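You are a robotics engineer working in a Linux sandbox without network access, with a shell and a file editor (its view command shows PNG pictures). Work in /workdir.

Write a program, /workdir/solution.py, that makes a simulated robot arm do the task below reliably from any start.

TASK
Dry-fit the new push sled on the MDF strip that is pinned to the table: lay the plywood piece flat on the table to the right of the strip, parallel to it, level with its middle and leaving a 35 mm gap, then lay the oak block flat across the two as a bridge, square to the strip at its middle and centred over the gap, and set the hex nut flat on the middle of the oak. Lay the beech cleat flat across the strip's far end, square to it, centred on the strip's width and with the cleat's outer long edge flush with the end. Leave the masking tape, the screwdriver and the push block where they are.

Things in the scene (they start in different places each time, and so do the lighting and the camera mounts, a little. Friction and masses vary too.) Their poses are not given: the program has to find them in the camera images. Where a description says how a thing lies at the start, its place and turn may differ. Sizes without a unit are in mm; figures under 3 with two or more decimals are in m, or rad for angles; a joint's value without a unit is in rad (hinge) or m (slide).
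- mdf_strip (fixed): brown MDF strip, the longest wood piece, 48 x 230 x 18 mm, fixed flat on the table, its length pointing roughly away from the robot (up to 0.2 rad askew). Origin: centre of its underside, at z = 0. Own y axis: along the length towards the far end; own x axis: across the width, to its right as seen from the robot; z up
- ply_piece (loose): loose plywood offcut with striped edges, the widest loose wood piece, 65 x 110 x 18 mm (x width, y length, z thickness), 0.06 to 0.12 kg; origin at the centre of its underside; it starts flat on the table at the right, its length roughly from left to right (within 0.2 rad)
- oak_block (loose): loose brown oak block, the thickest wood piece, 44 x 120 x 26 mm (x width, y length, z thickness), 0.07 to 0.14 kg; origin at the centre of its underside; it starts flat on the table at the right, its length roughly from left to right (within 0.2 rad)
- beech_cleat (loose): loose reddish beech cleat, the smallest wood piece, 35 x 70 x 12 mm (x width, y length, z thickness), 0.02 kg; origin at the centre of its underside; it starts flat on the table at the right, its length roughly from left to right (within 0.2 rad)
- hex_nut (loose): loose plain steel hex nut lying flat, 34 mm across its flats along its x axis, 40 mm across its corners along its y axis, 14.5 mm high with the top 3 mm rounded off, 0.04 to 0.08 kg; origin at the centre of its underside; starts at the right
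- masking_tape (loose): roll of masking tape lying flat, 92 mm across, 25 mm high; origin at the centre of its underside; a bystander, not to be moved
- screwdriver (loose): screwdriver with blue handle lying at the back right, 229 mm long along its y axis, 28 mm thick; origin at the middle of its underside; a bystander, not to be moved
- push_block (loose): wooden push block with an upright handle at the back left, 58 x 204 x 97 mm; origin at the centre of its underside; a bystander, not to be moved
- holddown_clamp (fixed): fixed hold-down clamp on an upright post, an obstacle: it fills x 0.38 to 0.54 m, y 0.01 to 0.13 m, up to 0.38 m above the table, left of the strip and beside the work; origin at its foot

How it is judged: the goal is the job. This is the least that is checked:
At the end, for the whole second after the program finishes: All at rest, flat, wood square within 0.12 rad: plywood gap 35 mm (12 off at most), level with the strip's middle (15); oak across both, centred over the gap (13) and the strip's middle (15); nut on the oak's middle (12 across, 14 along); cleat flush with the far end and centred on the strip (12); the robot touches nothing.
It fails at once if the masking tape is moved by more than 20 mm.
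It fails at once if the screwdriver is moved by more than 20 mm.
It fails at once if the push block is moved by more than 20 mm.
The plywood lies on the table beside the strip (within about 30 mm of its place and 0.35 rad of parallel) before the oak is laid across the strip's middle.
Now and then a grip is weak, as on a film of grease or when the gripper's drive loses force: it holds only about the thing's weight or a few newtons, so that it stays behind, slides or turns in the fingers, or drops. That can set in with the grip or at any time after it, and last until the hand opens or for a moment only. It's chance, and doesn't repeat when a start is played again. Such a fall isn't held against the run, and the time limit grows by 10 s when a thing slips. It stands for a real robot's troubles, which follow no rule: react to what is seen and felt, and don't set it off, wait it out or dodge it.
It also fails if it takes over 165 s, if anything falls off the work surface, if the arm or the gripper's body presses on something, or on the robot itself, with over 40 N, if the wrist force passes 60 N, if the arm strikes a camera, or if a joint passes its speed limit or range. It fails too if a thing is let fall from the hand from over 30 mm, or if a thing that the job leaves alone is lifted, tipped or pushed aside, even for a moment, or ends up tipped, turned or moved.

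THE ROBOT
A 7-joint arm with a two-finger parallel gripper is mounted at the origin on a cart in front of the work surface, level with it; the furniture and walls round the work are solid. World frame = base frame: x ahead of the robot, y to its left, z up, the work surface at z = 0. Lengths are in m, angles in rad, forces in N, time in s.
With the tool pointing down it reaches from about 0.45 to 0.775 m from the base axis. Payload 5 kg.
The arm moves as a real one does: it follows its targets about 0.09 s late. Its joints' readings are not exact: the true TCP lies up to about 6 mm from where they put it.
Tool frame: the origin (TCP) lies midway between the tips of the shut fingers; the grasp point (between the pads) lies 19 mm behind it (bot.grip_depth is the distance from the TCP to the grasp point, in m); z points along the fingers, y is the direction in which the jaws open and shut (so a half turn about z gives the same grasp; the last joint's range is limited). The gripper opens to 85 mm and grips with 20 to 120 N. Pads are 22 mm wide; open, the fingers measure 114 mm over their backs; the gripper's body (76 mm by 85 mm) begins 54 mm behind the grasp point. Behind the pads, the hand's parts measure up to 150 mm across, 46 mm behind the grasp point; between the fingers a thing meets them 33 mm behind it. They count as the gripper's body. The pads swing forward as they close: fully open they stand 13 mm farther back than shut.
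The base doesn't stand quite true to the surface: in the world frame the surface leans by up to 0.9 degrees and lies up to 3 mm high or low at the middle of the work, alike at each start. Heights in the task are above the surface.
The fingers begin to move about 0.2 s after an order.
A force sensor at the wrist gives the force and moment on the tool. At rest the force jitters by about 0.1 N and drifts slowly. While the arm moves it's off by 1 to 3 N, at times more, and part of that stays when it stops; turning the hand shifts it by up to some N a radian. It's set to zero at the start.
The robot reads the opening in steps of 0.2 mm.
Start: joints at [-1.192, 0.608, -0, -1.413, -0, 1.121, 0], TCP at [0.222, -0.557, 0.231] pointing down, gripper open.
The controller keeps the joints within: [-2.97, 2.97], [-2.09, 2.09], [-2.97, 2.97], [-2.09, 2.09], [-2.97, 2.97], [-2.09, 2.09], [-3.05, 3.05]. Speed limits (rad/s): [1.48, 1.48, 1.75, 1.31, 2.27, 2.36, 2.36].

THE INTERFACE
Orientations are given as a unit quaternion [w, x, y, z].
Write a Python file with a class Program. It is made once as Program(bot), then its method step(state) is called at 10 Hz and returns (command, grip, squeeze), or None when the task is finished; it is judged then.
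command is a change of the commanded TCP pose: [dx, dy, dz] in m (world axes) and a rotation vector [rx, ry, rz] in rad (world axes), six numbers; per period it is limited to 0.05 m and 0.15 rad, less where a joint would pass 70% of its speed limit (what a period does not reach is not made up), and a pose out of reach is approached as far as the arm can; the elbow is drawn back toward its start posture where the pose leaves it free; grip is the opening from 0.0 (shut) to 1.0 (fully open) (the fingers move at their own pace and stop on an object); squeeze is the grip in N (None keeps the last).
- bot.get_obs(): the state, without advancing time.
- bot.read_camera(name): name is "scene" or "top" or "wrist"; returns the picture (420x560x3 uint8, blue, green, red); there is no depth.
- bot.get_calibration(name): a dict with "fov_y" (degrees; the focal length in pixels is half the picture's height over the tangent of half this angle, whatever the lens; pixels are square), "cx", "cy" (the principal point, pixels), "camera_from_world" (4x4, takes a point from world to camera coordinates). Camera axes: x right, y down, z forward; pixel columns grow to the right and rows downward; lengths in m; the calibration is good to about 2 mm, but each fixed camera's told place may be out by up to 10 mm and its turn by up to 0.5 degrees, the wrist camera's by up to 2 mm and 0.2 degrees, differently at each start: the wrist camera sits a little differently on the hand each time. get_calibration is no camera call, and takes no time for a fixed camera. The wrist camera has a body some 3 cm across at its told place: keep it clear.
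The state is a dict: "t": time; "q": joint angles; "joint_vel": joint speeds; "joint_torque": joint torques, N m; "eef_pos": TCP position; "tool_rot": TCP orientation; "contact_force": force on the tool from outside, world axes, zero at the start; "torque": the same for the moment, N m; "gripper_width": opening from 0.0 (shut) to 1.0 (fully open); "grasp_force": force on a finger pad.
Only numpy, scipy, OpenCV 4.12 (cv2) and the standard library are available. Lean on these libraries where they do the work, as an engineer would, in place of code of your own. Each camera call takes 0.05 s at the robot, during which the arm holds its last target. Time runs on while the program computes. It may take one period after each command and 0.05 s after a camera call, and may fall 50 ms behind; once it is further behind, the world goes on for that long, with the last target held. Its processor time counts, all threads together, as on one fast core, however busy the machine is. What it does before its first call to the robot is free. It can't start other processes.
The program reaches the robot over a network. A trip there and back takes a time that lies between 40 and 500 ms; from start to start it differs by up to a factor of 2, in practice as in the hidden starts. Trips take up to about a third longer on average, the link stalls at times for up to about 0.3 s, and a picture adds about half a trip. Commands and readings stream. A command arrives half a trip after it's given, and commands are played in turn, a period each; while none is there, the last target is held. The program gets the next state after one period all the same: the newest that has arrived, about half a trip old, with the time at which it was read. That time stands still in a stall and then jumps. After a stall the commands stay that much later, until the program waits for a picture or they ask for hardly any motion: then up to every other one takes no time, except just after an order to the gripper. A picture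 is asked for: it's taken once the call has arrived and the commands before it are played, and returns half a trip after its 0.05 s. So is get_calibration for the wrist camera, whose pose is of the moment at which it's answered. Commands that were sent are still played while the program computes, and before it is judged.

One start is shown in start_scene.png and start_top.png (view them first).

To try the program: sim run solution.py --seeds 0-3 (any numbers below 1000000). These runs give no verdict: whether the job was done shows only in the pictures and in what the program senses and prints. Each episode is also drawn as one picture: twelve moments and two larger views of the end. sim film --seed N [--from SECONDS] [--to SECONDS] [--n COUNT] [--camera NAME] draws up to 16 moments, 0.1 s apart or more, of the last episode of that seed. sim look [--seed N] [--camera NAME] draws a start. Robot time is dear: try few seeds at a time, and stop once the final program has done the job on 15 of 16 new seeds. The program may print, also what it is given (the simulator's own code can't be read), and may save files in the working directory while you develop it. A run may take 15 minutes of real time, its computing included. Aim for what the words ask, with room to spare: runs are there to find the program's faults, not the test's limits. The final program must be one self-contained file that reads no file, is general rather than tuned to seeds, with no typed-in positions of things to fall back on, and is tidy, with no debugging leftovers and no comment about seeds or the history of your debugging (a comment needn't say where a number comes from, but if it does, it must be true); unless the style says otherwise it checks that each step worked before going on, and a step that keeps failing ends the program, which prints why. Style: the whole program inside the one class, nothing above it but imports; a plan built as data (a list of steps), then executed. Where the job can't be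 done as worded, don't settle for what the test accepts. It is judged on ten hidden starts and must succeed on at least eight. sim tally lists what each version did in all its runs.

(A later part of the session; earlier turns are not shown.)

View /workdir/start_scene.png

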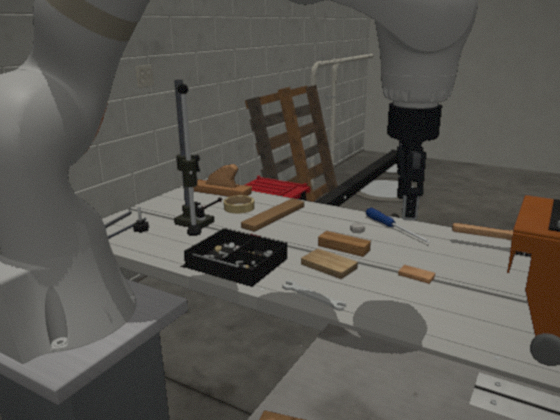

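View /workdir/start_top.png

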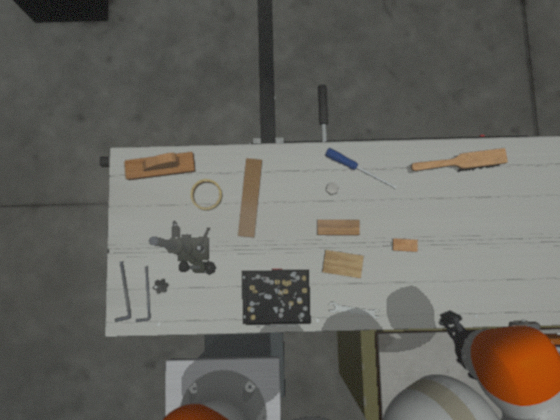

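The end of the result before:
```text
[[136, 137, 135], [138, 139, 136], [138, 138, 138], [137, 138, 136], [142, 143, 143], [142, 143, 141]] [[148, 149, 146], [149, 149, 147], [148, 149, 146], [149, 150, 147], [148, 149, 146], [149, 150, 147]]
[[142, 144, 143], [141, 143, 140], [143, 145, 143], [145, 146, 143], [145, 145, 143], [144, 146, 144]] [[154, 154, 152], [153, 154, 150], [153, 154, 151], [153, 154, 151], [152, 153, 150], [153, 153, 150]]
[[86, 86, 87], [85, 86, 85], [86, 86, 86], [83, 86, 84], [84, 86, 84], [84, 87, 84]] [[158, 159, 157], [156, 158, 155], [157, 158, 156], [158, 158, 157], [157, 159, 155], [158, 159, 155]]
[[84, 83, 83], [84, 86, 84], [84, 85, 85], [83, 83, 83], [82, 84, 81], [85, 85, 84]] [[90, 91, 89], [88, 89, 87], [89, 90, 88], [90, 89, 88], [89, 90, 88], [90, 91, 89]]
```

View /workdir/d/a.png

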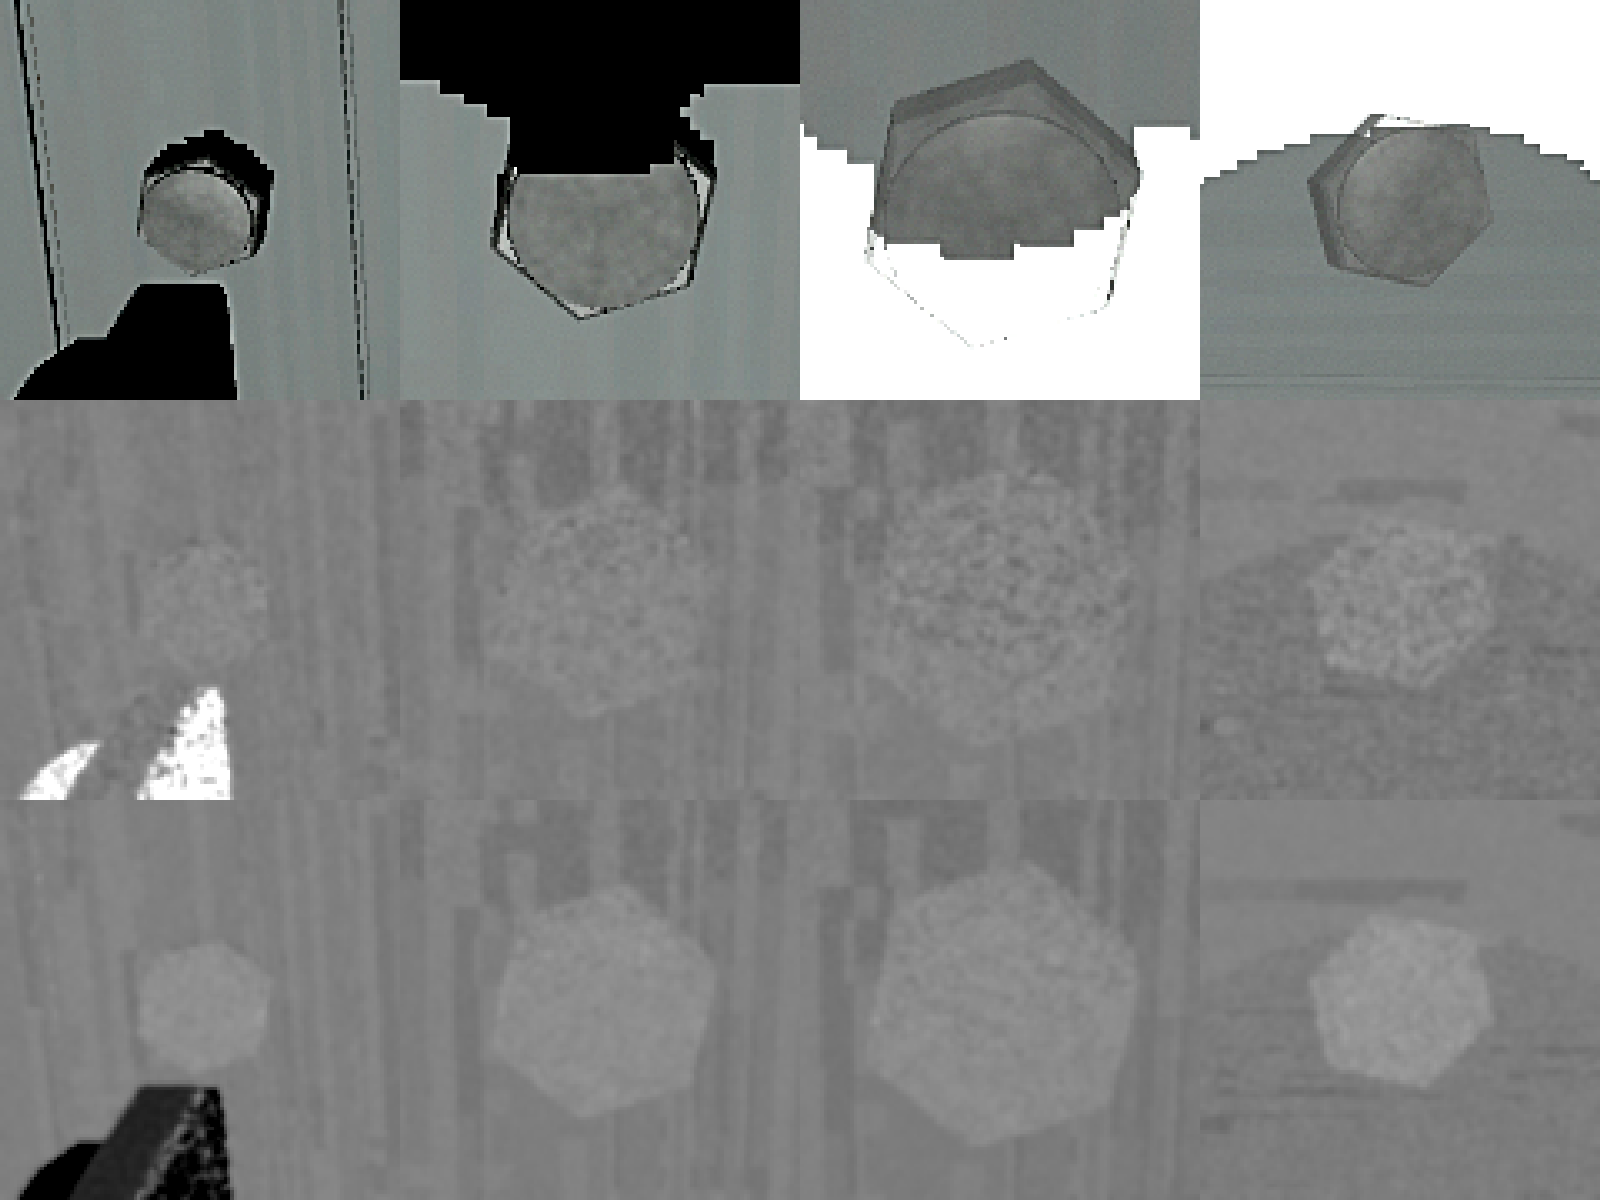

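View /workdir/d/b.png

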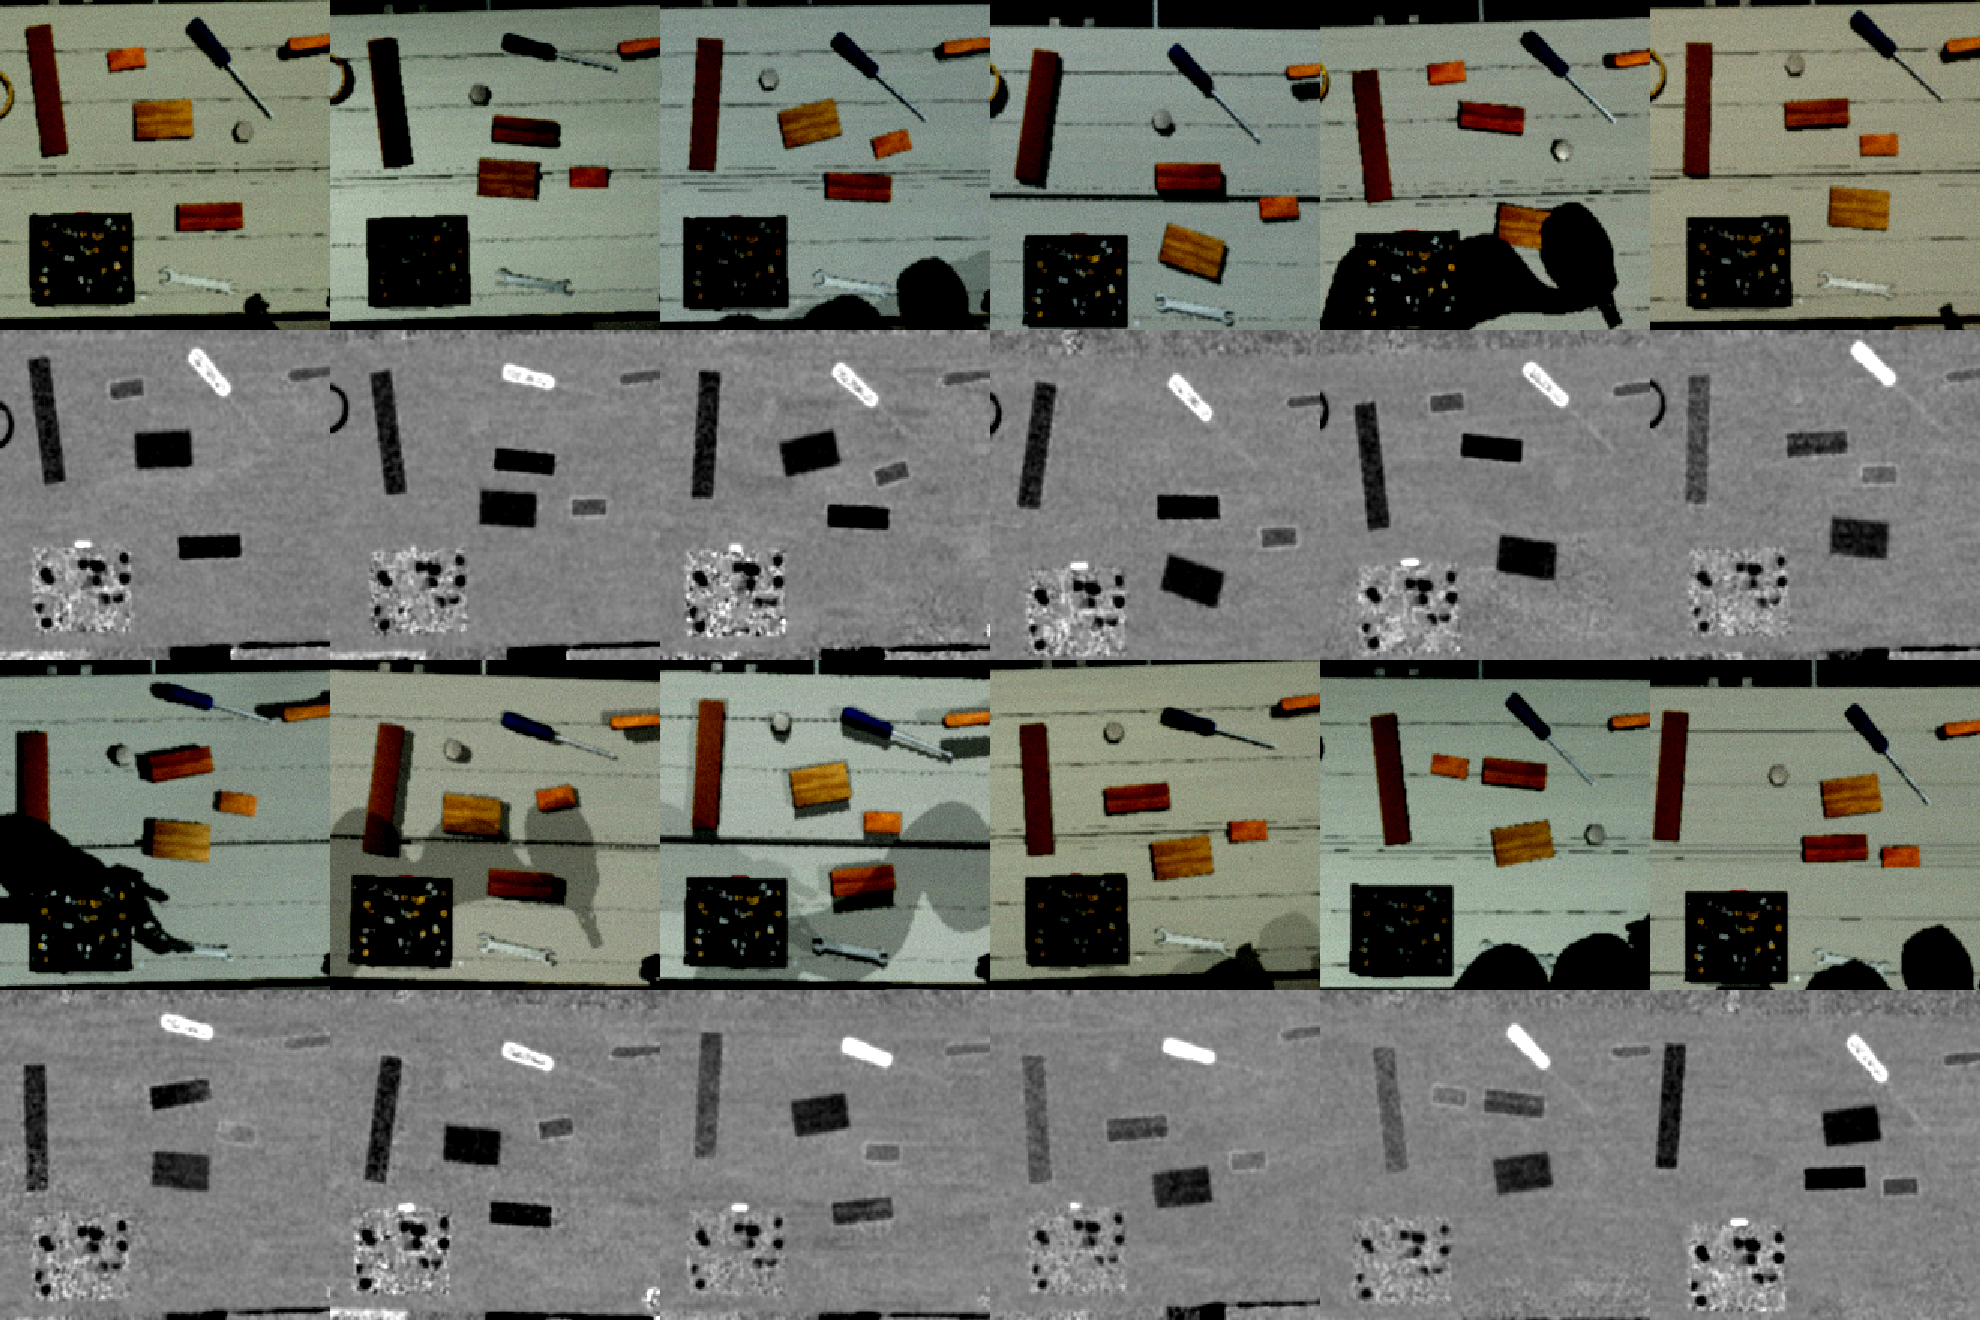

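```bash
cd /workdir; cat > vis.py <<'E'
import itertools
from types import SimpleNamespace

import cv2
import numpy as np
from scipy.optimize import least_squares
from scipy.spatial.transform import Rotation


class Program:
    SIZE = {"strip": (0.048, 0.230, 0.018), "ply": (0.065, 0.110, 0.018), "oak": (0.044, 0.120, 0.026),
            "cleat": (0.035, 0.070, 0.012), "nut": (0.034, 0.040, 0.0145)}
    MAP_CELL = 0.002
    MAP_ORIGIN = np.array([0.30, -0.62])
    MAP_SHAPE = (340, 240)

    # ------------------------------------------------------------------ geometry

    @staticmethod
    def frame(position=(0, 0, 0), rotvec=(0, 0, 0)):
        pose = np.eye(4)
        pose[:3, :3] = Rotation.from_rotvec(rotvec).as_matrix()
        pose[:3, 3] = position
        return pose

    @staticmethod
    def apply(pose, points):
        return np.asarray(points) @ pose[:3, :3].T + pose[:3, 3]

    @staticmethod
    def yaw(pose):
        return np.arctan2(pose[1, 0], pose[0, 0])

    @staticmethod
    def tilt(pose):
        return np.arccos(min(abs(pose[2, 2]), 1.0))

    @staticmethod
    def box(xs, ys, zs):
        return np.array(list(itertools.product(xs, ys, zs)), float)

    @staticmethod
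    def ring(radius, z, count):
        angle = np.pi / 2 + 2 * np.pi * np.arange(count) / count
        return np.c_[radius * np.cos(angle), radius * np.sin(angle), np.full(count, z)]

    def corners(self, name):
        """The corners of a piece's convex shape in its own frame."""
        width, length, height = self.SIZE[name]
        if name == "nut":
            radius = width / np.sqrt(3)
            return np.vstack([self.ring(radius, 0, 6), self.ring(radius, height - 0.003, 6),
                              self.ring(0.48 * width, height, 18)])
        return self.box((-width / 2, width / 2), (-length / 2, length / 2), (0, height))

    @staticmethod
    def pad_retreat(opening):
        """How far the fingertips stand behind the TCP at this opening (a swinging link)."""
        return 0.0572 - np.sqrt(0.0575 ** 2 - (opening / 2 - 0.0055) ** 2)

    @staticmethod
    def fill(image, points, value):
        cv2.fillConvexPoly(image, cv2.convexHull(np.round(points).astype(np.int32)), value)

    # ------------------------------------------------------------------ pictures

    @staticmethod
    def projection(calibration, camera_from_world):
        focal = 210 / np.tan(np.radians(calibration["fov_y"]) / 2)
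        lens = np.array([[focal, 0, calibration["cx"]], [0, focal, calibration["cy"]], [0, 0, 1]])
        return lens @ np.asarray(camera_from_world)[:3]

    @staticmethod
    def project(view, points):
        ray = points @ view.matrix[:, :3].T + view.matrix[:, 3]
        return ray[..., :2] / ray[..., 2:]

    @staticmethod
    def channels(image, blur):
        """Log colour ratios (warmth, tint), which shadows hardly change, and log brightness."""
        blue, green, red = cv2.split(np.log(cv2.GaussianBlur(image.astype(np.float32), (0, 0), blur) + 4))
        return cv2.merge([red - blue, red + blue - 2 * green, green])

    def wrist_view(self, image, tool, opening):
        view = SimpleNamespace(matrix=self.projection(self.wrist_lens, self.camera_from_tool @ np.linalg.inv(tool)),
                               colour=self.channels(image, 0.7), hand=np.zeros(image.shape[:2], np.uint8), tool=tool)
        tip = -self.pad_retreat(opening)
        for side in (-1, 1):
            pad = self.box((-0.013, 0.013), (side * (opening / 2 - 0.001), side * (opening / 2 + 0.016)), (tip + 0.002,))
            knuckle = self.box((-0.02, 0.02), (side * (opening / 2 - 0.001), side * 0.075), (tip - 0.06,))
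            self.fill(view.hand, self.project(view, self.apply(tool, np.vstack([pad, knuckle]))), 1)
        return view

    def outline(self, name, pose, view, spacing):
        """Points along a piece's outline as seen in the view (own frame), and their normals in the picture."""
        corners = self.corners(name)
        pixels = self.project(view, self.apply(pose, corners))
        loops = [cv2.convexHull(pixels.astype(np.float32), returnPoints=False).ravel()]
        if name == "nut":
            loops.append(np.arange(12, len(corners)))
        start, end = np.concatenate(loops), np.concatenate([np.roll(loop, -1) for loop in loops])
        along = pixels[end] - pixels[start]
        length = np.linalg.norm(along, axis=1)
        counts = np.round(length / spacing + 0.2).astype(int)
        edge = np.repeat(np.arange(len(start)), counts)
        share = np.concatenate([(np.arange(n) + 0.5) / max(n, 1) for n in counts])[:, None]
        points = corners[start[edge]] * (1 - share) + corners[end[edge]] * share
        return points, np.c_[along[edge, 1], -along[edge, 0]] / length[edge, None]

    def evidence(self, name, view, others):
        """What a view offers for one piece: its colour channels, where it can be seen, and edge maps."""
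        weights, soft = ((1.0, 0.0, 1.0), 0.012) if name == "nut" else ((1.0, 1.0, 0.08), 0.04)
        colour = view.colour * np.float32(weights)
        hidden = view.hand.copy()
        for other, pose in others.items():
            self.fill(hidden, self.project(view, self.apply(pose, self.corners(other))), 1)
        hidden[[0, -1]] = hidden[:, [0, -1]] = 1
        hidden = cv2.dilate(hidden, np.ones((7, 7), np.uint8)) > 0
        return SimpleNamespace(colour=colour, soft=soft, hidden=hidden)

    @staticmethod
    def edge_maps(clues, slack):
        """Edge strength (0 to 1) in eight directions, spread over `slack` pixels."""
        gx, gy = (cv2.Sobel(clues.colour, cv2.CV_32F, *order, scale=1 / 8) for order in ((1, 0), (0, 1)))
        xx, xy, yy = (np.einsum("ijk,ijk->ij", a, b) for a, b in ((gx, gx), (gx, gy), (gy, gy)))
        angles = np.arange(8, dtype=np.float32) * np.float32(np.pi / 8)
        slope = [np.sqrt(np.abs(c * c * xx + 2 * c * s * xy + s * s * yy)) for c, s in zip(np.cos(angles), np.sin(angles))]
        maps = []
        for k in range(8):
            across, along = slope[k], slope[k - 4]
            strength = np.maximum(across - 1.5 * along, 0) / (across + clues.soft)
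            strength = cv2.dilate(strength, cv2.getStructuringElement(cv2.MORPH_ELLIPSE, (slack, slack)))
            strength = cv2.GaussianBlur(strength, (0, 0), slack / 4)
            strength[clues.hidden] = 0.25
            maps.append(strength)
        return np.array(maps)

    def search(self, name, view, clues, guesses, span, keep):
        """Slide each guessed pose over a level grid; return the best-matching distinct poses."""
        maps = self.edge_maps(clues, 5)
        steps = np.arange(-span, span + 1e-6, 0.002)
        shifts = self.box(steps, steps, (0,))
        found = []
        for guess in guesses:
            points, normals = self.outline(name, guess, view, 6 if name == "nut" else 10)
            direction = np.round(np.arctan2(normals[:, 1], normals[:, 0]) * 8 / np.pi).astype(int) % 8
            pixels = np.round(self.project(view, self.apply(guess, points) + shifts[:, None])).astype(int)
            score = maps[direction, pixels[..., 1].clip(0, 419), pixels[..., 0].clip(0, 559)].mean(axis=1)
            found.append((score.max(), self.frame(shifts[score.argmax()]) @ guess))
        best = []
        for _, pose in sorted(found, key=lambda item: -item[0]):
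            if len(best) < keep and all(np.linalg.norm(pose - other) > 0.15 or
                                        np.linalg.norm(pose[:3, 3] - other[:3, 3]) > 0.005 for other in best):
                best.append(pose)
        return best

    def edge_points(self, name, pose, view, clues, reach):
        """For each visible outline point, the offset along its normal to the likeliest edge, and its strength."""
        points, normals = self.outline(name, pose, view, 3 if name == "nut" else 5)
        pixels = self.project(view, self.apply(pose, points))
        column, row = np.round(pixels).astype(int).T
        seen = ~clues.hidden[row.clip(0, 419), column.clip(0, 559)]
        if seen.sum() < 12:
            return None
        points, normals, pixels = points[seen], normals[seen], pixels[seen]
        offsets = np.arange(-reach - 1.5, reach + 1.6, 0.5)
        grid = (pixels[:, None] + offsets[:, None] * normals[:, None]).astype(np.float32)
        profile = cv2.remap(clues.colour, grid[..., 0], grid[..., 1], cv2.INTER_LINEAR, borderMode=cv2.BORDER_REPLICATE)
        slope = np.linalg.norm(profile[:, 2:] - profile[:, :-2], axis=2)
        offsets = offsets[1:-1]
        inner = slope[:, 2:-2]
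        merit = inner / (inner + 2 * clues.soft) * np.exp(-0.5 * (offsets[2:-2] / (1.2 * reach)) ** 2)
        merit *= (inner >= slope[:, 1:-3]) & (inner >= slope[:, 3:-1])
        window = merit.argmax(axis=1)[:, None] + np.arange(5)
        peak = np.take_along_axis(slope, window, axis=1)
        weight = peak - peak.min(axis=1, keepdims=True) + 1e-9
        offset = (weight * offsets[window]).sum(axis=1) / weight.sum(axis=1)
        strength = (merit.max(axis=1) > 0) * np.minimum(peak[:, 2] / clues.soft, 1.0)
        return SimpleNamespace(points=points, normals=normals, offset=offset, strength=strength, seen=seen.mean(),
                               targets=pixels + offset[:, None] * normals)

    def refine(self, name, view, clues, start, spread, reaches=(6, 4, 3, 2)):
        """Fit a pose to the edges. `spread`: how far it may stray from `start` (own x, y, z and turns about them)."""
        spread, change = np.array(spread), np.zeros(6)
        for reach in reaches:
            edges = self.edge_points(name, start @ self.frame(*np.split(change * spread, 2)), view, clues, reach)
            if edges is None:
                return SimpleNamespace(pose=start, match=0.0, seen=0.0)

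            def residuals(x):
                pose = start @ self.frame(*np.split(x * spread, 2))
                miss = ((self.project(view, self.apply(pose, edges.points)) - edges.targets) * edges.normals).sum(axis=1)
                miss = np.sign(miss) * np.sqrt(np.log1p((miss / (0.25 * reach)) ** 2))
                return np.r_[0.5 * edges.strength * miss, x]

            change = least_squares(residuals, change, method="lm", max_nfev=60, xtol=1e-4, ftol=1e-4).x
        pose = start @ self.frame(*np.split(change * spread, 2))
        edges = self.edge_points(name, pose, view, clues, 3)
        if edges is None:
            return SimpleNamespace(pose=start, match=0.0, seen=0.0)
        return SimpleNamespace(pose=pose, seen=edges.seen,
                               match=np.mean(edges.strength * np.exp(-0.5 * (edges.offset / 1.2) ** 2)))

    # ------------------------------------------------------------------ the overhead picture

    def cells(self, points):
        return (np.asarray(points)[..., :2] - self.MAP_ORIGIN) / self.MAP_CELL

    def metres(self, cells):
        return np.asarray(cells, float) * self.MAP_CELL + self.MAP_ORIGIN

    def overhead(self, image, calibration):
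        """Rough poses of the wood, places that may be the nut, and the outlines of everything else."""
        matrix = self.projection(calibration, calibration["camera_from_world"])
        plane = np.array([[self.MAP_CELL, 0, self.MAP_ORIGIN[0]], [0, self.MAP_CELL, self.MAP_ORIGIN[1]],
                          [0, 0, 0.016], [0, 0, 1]])
        flat = cv2.warpPerspective(image, matrix @ plane, self.MAP_SHAPE[::-1],
                                   flags=cv2.WARP_INVERSE_MAP | cv2.INTER_CUBIC)
        colour = self.channels(flat, 0.8)
        warmth, _, light = cv2.split(colour - np.median(colour, axis=(0, 1)).astype(np.float32))

        def blobs(mask, least_area):
            mask = cv2.morphologyEx(mask.astype(np.uint8), cv2.MORPH_OPEN, np.ones((3, 3), np.uint8))
            contours = cv2.findContours(mask, cv2.RETR_EXTERNAL, cv2.CHAIN_APPROX_NONE)[0]
            return [self.metres(c[:, 0]) for c in contours if cv2.contourArea(c) * self.MAP_CELL ** 2 > least_area]

        def rectangle(blob):
            corners = cv2.boxPoints(cv2.minAreaRect(np.float32(blob * 1000))) / 1000
            short, long = sorted((corners[1] - corners[0], corners[2] - corners[1]), key=np.linalg.norm)
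            return corners.mean(axis=0), np.linalg.norm(short), np.linalg.norm(long), long / np.linalg.norm(long)

        wood, poses = blobs(warmth > 0.28, 0.001), {}
        for name in ("strip", "ply", "oak", "cleat"):
            misfit = [np.hypot(2 * (width - self.SIZE[name][0]), length - self.SIZE[name][1])
                      for _, width, length, _ in map(rectangle, wood)]
            if misfit and min(misfit) < 0.025:
                centre, _, _, axis = rectangle(wood.pop(int(np.argmin(misfit))))
                axis = axis if axis[0] + axis[1] > 0 else -axis
                poses[name] = self.frame((*centre, 0), (0, 0, np.arctan2(-axis[0], axis[1])))
        clutter = [(blob, 0.03) for blob in wood]
        clutter += [(blob, 0.05) for blob in blobs(cv2.medianBlur(light, 5) < -0.85, 0.005) if blob[:, 0].min() < 0.5]
        for handle in blobs(warmth < -0.35, 0.001):
            centre, _, length, axis = rectangle(handle)
            axis = np.linalg.svd(handle - handle.mean(axis=0), full_matrices=False)[2][0]
            axis, across = (axis if axis[1] < 0 else -axis), np.array([-axis[1], axis[0]])
            tip = centre + axis * (0.229 - length / 2)
            clutter += [(handle, 0.028), (np.array([p + s * across for p in (centre, tip) for s in (-0.006, 0.006)]), 0.02)]

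        taken = np.zeros(self.MAP_SHAPE, np.uint8)
        for points in [blob for blob, _ in clutter] + [self.apply(poses[n], self.corners(n)) for n in poses]:
            self.fill(taken, self.cells(points), 1)
        gx, gy = (cv2.Sobel(light, cv2.CV_32F, *order, scale=1 / 8) for order in ((1, 0), (0, 1)))
        rims = []
        for angle in np.arange(16) * np.pi / 8:
            c, s = float(np.cos(angle)), float(np.sin(angle))
            outward, sideways = np.abs(c * gx + s * gy), np.abs(c * gy - s * gx)
            rim = cv2.dilate(np.maximum(outward - sideways, 0) / (outward + 0.015), np.ones((3, 3), np.uint8))
            radius = 0.018 / self.MAP_CELL
            rims.append(cv2.warpAffine(rim, np.float32([[1, 0, -c * radius], [0, 1, -s * radius]]), rim.shape[::-1]))
        roundness = cv2.GaussianBlur(np.sort(rims, axis=0)[:12].mean(axis=0), (0, 0), 1)
        roundness[cv2.distanceTransform(1 - taken, cv2.DIST_L2, 3) * self.MAP_CELL < 0.015] = 0
        x, y = np.moveaxis(self.metres(np.dstack(np.indices(self.MAP_SHAPE)[::-1])), 2, 0)
        roundness[(np.hypot(x, y) < 0.43) | (np.hypot(x, y) > 0.80) | (y > -0.1)] = 0
        nuts = []
        for _ in range(4):
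            _, sc, _, cell = cv2.minMaxLoc(roundness)
            nuts.append(self.frame((*self.metres(cell), 0))); self.sc=getattr(self,'sc',[])+[sc]
            cv2.circle(roundness, cell, 15, 0, -1)
        self.flat=flat
        return poses, nuts, clutter
E
cat > t1.py <<'E'
import pickle,cv2,numpy as np,time
from vis import Program,Rotation
np.set_printoptions(precision=4,suppress=True,linewidth=200)
P=Program();D0=pickle.load(open('d/p0.pkl','rb'))
I=[]
for s in range(0,36):
    im=D0['top'][0] if s==0 else cv2.imread('pics/look_%d.png'%s)
    P.sc=[];t=time.time();poses,nuts,cl=P.overhead(im,D0['top'][1]);print(s,list(poses),np.array(P.sc),len(cl),round(time.time()-t,2))
    f=P.flat.copy()
    for n in poses: cv2.polylines(f,[cv2.convexHull(P.cells(P.apply(poses[n],P.corners(n))).round().astype(np.int32))],1,(0,255,0))
    for b,h in cl: cv2.polylines(f,[cv2.convexHull(P.cells(b).round().astype(np.int32))],1,(0,0,255))
    cv2.circle(f,tuple(P.cells(nuts[0][:3,3]).astype(int)),14,(255,0,255))
    I.append(f)
    if s==0: p0=dict(poses,nut=nuts[0])
cv2.imwrite('d/a.png',np.vstack([np.hstack(I[i:i+9]) for i in range(0,36,9)]))
D,L=pickle.load(open('d/p1.pkl','rb'))
def tool(o):
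    T=np.eye(4);T[:3,:3]=Rotation.from_quat(o['tool_rot'],scalar_first=True).as_matrix();T[:3,3]=o['eef_pos'];return T
P.wrist_lens=D[0][2];P.camera_from_tool=D[0][2]['camera_from_world']@tool(D[0][3])
I=[]
for n in p0: print(n,p0[n][:3,3],P.yaw(p0[n]))
for (tag,im,c,o),names in zip(D,['ply oak nut','oak','cleat','ply','nut','nut','strip','strip nut','strip nut','ply','ply','ply']):
    v=P.wrist_view(im,tool(o),o['gripper_width']*.085);im=im.copy();im[v.hand>0,0]+=40
    for n in names.split():
        t=time.time();cl=P.evidence(n,v,{})
        ys=np.arange(-.5,.53,.13) if n=='nut' else np.arange(-.08,.09,.04)
        g=P.search(n,v,cl,[P.frame((0,0,.004))@p0[n]@P.frame(rotvec=(0,0,y)) for y in ys],.024,2)
        for k in g:
            r=P.refine(n,v,cl,k,[.01,.01,.008,.02,.02,.1])
            print(tag,n,r.pose[:3,3]*1e3,'%.3f'%P.yaw(r.pose),r.pose[:2,2],'m %.2f seen %.2f t %.2f'%(r.match,r.seen,time.time()-t))
            if k is g[0]:
                for p in P.project(v,P.apply(r.pose,P.outline(n,r.pose,v,5)[0])): im[int(np.clip(round(p[1]),0,419)),int(np.clip(round(p[0]),0,559))]=(0,255,0)
    I.append(im)
cv2.imwrite('d/b.png',np.vstack([np.hstack(I[i:i+3]) for i in range(0,12,3)]))
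E
OMP_NUM_THREADS=1 python3 t1.py
```

View /workdir/d/a.png

View /workdir/d/b.png

```text
0 ['strip', 'ply', 'oak', 'cleat'] [0.6473 0.5746 0.2861 0.26  ] 4 0.04
1 ['strip', 'ply', 'oak', 'cleat'] [0.5706 0.34   0.2715 0.2695] 4 0.03
2 ['strip', 'ply', 'oak', 'cleat'] [0.657  0.3582 0.2712 0.2704] 4 0.03
3 ['strip', 'ply', 'oak', 'cleat'] [0.6207 0.6203 0.601  0.3365] 4 0.03
4 ['strip', 'ply', 'oak', 'cleat'] [0.6324 0.3073 0.2872 0.2659] 4 0.03
5 ['strip', 'ply', 'oak', 'cleat'] [0.599  0.2966 0.2925 0.2844] 4 0.03
6 ['strip', 'ply', 'oak', 'cleat'] [0.5768 0.3332 0.2828 0.2768] 4 0.03
7 ['strip', 'ply', 'oak', 'cleat'] [0.631  0.3724 0.3531 0.3126] 4 0.03
8 ['strip', 'ply', 'oak', 'cleat'] [0.6719 0.3535 0.2906 0.2875] 4 0.03
9 ['strip', 'ply', 'oak', 'cleat'] [0.5912 0.2852 0.2534 0.2396] 4 0.03
10 ['strip', 'ply', 'oak', 'cleat'] [0.563  0.5519 0.4869 0.2778] 3 0.03
11 ['strip', 'ply', 'oak', 'cleat'] [0.5055 0.3146 0.2937 0.2829] 4 0.02
12 ['strip', 'ply', 'oak', 'cleat'] [0.5915 0.268  0.2555 0.2431] 4 0.02
13 ['strip', 'ply', 'oak', 'cleat'] [0.593  0.5434 0.5146 0.5059] 4 0.03
14 ['strip', 'ply', 'oak', 'cleat'] [0.5809 0.5449 0.3622 0.326 ] 4 0.03
15 ['strip', 'ply', 'oak', 'cleat'] [0.5527 0.5472 0.4226 0.2938] 4 0.03
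16 ['strip', 'ply', 'oak', 'cleat'] [0.5928 0.2509 0.2503 0.249 ] 4 0.03
17 ['strip', 'ply', 'oak', 'cleat'] [0.5809 0.5519 0.5267 0.4646] 4 0.03
18 ['strip', 'ply', 'oak', 'cleat'] [0.5981 0.5845 0.5701 0.3428] 4 0.03
19 ['strip', 'ply', 'oak', 'cleat'] [0.5938 0.5598 0.5069 0.3274] 4 0.03
20 ['strip', 'ply', 'oak', 'cleat'] [0.5682 0.5484 0.4351 0.3865] 4 0.02
21 ['strip', 'ply', 'oak', 'cleat'] [0.5563 0.4568 0.2635 0.2585] 4 0.03
22 ['strip', 'ply', 'oak', 'cleat'] [0.6398 0.2906 0.2667 0.2583] 4 0.03
23 ['strip', 'ply', 'oak', 'cleat'] [0.5887 0.5652 0.5475 0.3959] 4 0.03
24 ['strip', 'ply', 'oak', 'cleat'] [0.5659 0.2922 0.2594 0.2568] 4 0.03
25 ['strip', 'ply', 'oak', 'cleat'] [0.5561 0.5375 0.4819 0.3639] 3 0.03
26 ['strip', 'ply', 'oak', 'cleat'] [0.6025 0.3689 0.3197 0.3174] 4 0.03
27 ['strip', 'ply', 'oak', 'cleat'] [0.6196 0.5642 0.355  0.2946] 4 0.03
28 ['strip', 'ply', 'oak', 'cleat'] [0.5782 0.5184 0.3563 0.3204] 4 0.03
29 ['strip', 'ply', 'oak', 'cleat'] [0.6075 0.5623 0.2624 0.2558] 4 0.03
30 ['strip', 'ply', 'oak', 'cleat'] [0.5648 0.5486 0.527  0.2829] 4 0.03
31 ['strip', 'ply', 'oak', 'cleat'] [0.5737 0.3433 0.2822 0.2735] 4 0.03
32 ['strip', 'ply', 'oak', 'cleat'] [0.6456 0.2922 0.2799 0.2795] 4 0.03
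33 ['strip', 'ply', 'oak', 'cleat'] [0.6026 0.3788 0.3379 0.327 ] 4 0.03
34 ['strip', 'ply', 'oak', 'cleat'] [0.633  0.5365 0.5333 0.5075] 4 0.03
35 ['strip', 'ply', 'oak', 'cleat'] [0.6291 0.5552 0.4026 0.3569] 3 0.03
strip [ 0.5824 -0.1333  0.    ] -1.7234457731246948
ply [ 0.533 -0.325  0.   ] 0.0
oak [ 0.3883 -0.3559  0.    ] -0.15660199522972107
cleat [ 0.4448 -0.4799  0.    ] -0.08314067125320435
nut [ 0.636 -0.242  0.   ] 0.0
hi ply [ 528.2442 -322.7371    2.3072] -0.005 [-0.      0.0058] m 0.99 seen 1.00 t 0.04
hi oak [ 381.4057 -353.369     1.7141] -0.154 [0.0264 0.0011] m 0.98 seen 1.00 t 0.04
hi nut [ 631.5134 -243.9081    5.7298] -0.200 [-0.0017 -0.0034] m 0.84 seen 0.58 t 0.05
hi nut [ 631.5766 -243.7031    5.0834] -0.149 [-0.0028 -0.0022] m 0.85 seen 0.58 t 0.06
oak oak [ 383.3055 -354.4622    4.1572] -0.156 [-0.007   0.0006] m 0.98 seen 1.00 t 0.05
cleat cleat [ 440.5723 -480.3233    4.4159] -0.087 [0.0035 0.0054] m 0.99 seen 1.00 t 0.04
ply ply [ 528.1122 -323.7048    4.0702] -0.005 [-0.0017  0.0028] m 0.99 seen 1.00 t 0.04
nut nut [ 631.7753 -242.8968    9.7649] -0.208 [-0.003   0.0348] m 0.91 seen 1.00 t 0.06
nut nut [ 631.7709 -243.0006   10.0835] -0.198 [-0.0044  0.0331] m 0.88 seen 1.00 t 0.07
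nutlo nut [ 631.9141 -243.0076    8.6567] -0.196 [0.001  0.0376] m 0.86 seen 1.00 t 0.06
nutlo nut [ 631.9419 -242.9555    8.4332] -0.198 [-0.0031  0.0416] m 0.87 seen 1.00 t 0.07
strip strip [ 576.3838 -131.6093    2.2126] -1.721 [ 0.0009 -0.0385] m 0.97 seen 1.00 t 0.04
strip strip [ 576.3771 -131.6121    2.2274] -1.721 [ 0.0006 -0.0384] m 0.97 seen 1.00 t 0.06
strip2 strip [ 573.8078 -133.4638    2.2672] -1.722 [ 0.0116 -0.0083] m 0.99 seen 1.00 t 0.04
strip2 strip [ 573.8126 -133.4662    2.2561] -1.722 [ 0.0119 -0.008 ] m 0.99 seen 1.00 t 0.06
strip2 nut [ 628.9237 -242.2071    9.5747] -0.201 [-0.0033 -0.0023] m 0.84 seen 1.00 t 0.05
strip2 nut [ 628.9019 -242.1694    9.6507] -0.206 [-0.0022 -0.0043] m 0.84 seen 1.00 t 0.06
far strip [ 576.6444 -130.6733    0.1108] -1.723 [ 0.0016 -0.0007] m 1.00 seen 0.58 t 0.04
far strip [ 576.6478 -130.6802    0.1174] -1.723 [ 0.0014 -0.0006] m 1.00 seen 0.58 t 0.05
far nut [ 631.7581 -241.8174    8.4638] -0.205 [-0.0067 -0.0026] m 0.84 seen 0.74 t 0.05
far nut [ 631.7907 -241.8048    8.6863] -0.209 [-0.0026 -0.0021] m 0.83 seen 0.74 t 0.07
ply0 ply [ 525.4175 -325.3836    3.6633] -0.003 [-0.0177  0.0055] m 0.97 seen 1.00 t 0.04
plylo ply [ 528.2769 -323.7205    4.5117] -0.006 [-0.0018  0.0011] m 0.99 seen 1.00 t 0.05
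held0 ply [ 532.2168 -324.0162    4.708 ] 0.002 [0.     0.0033] m 0.99 seen 0.46 t 0.04
```

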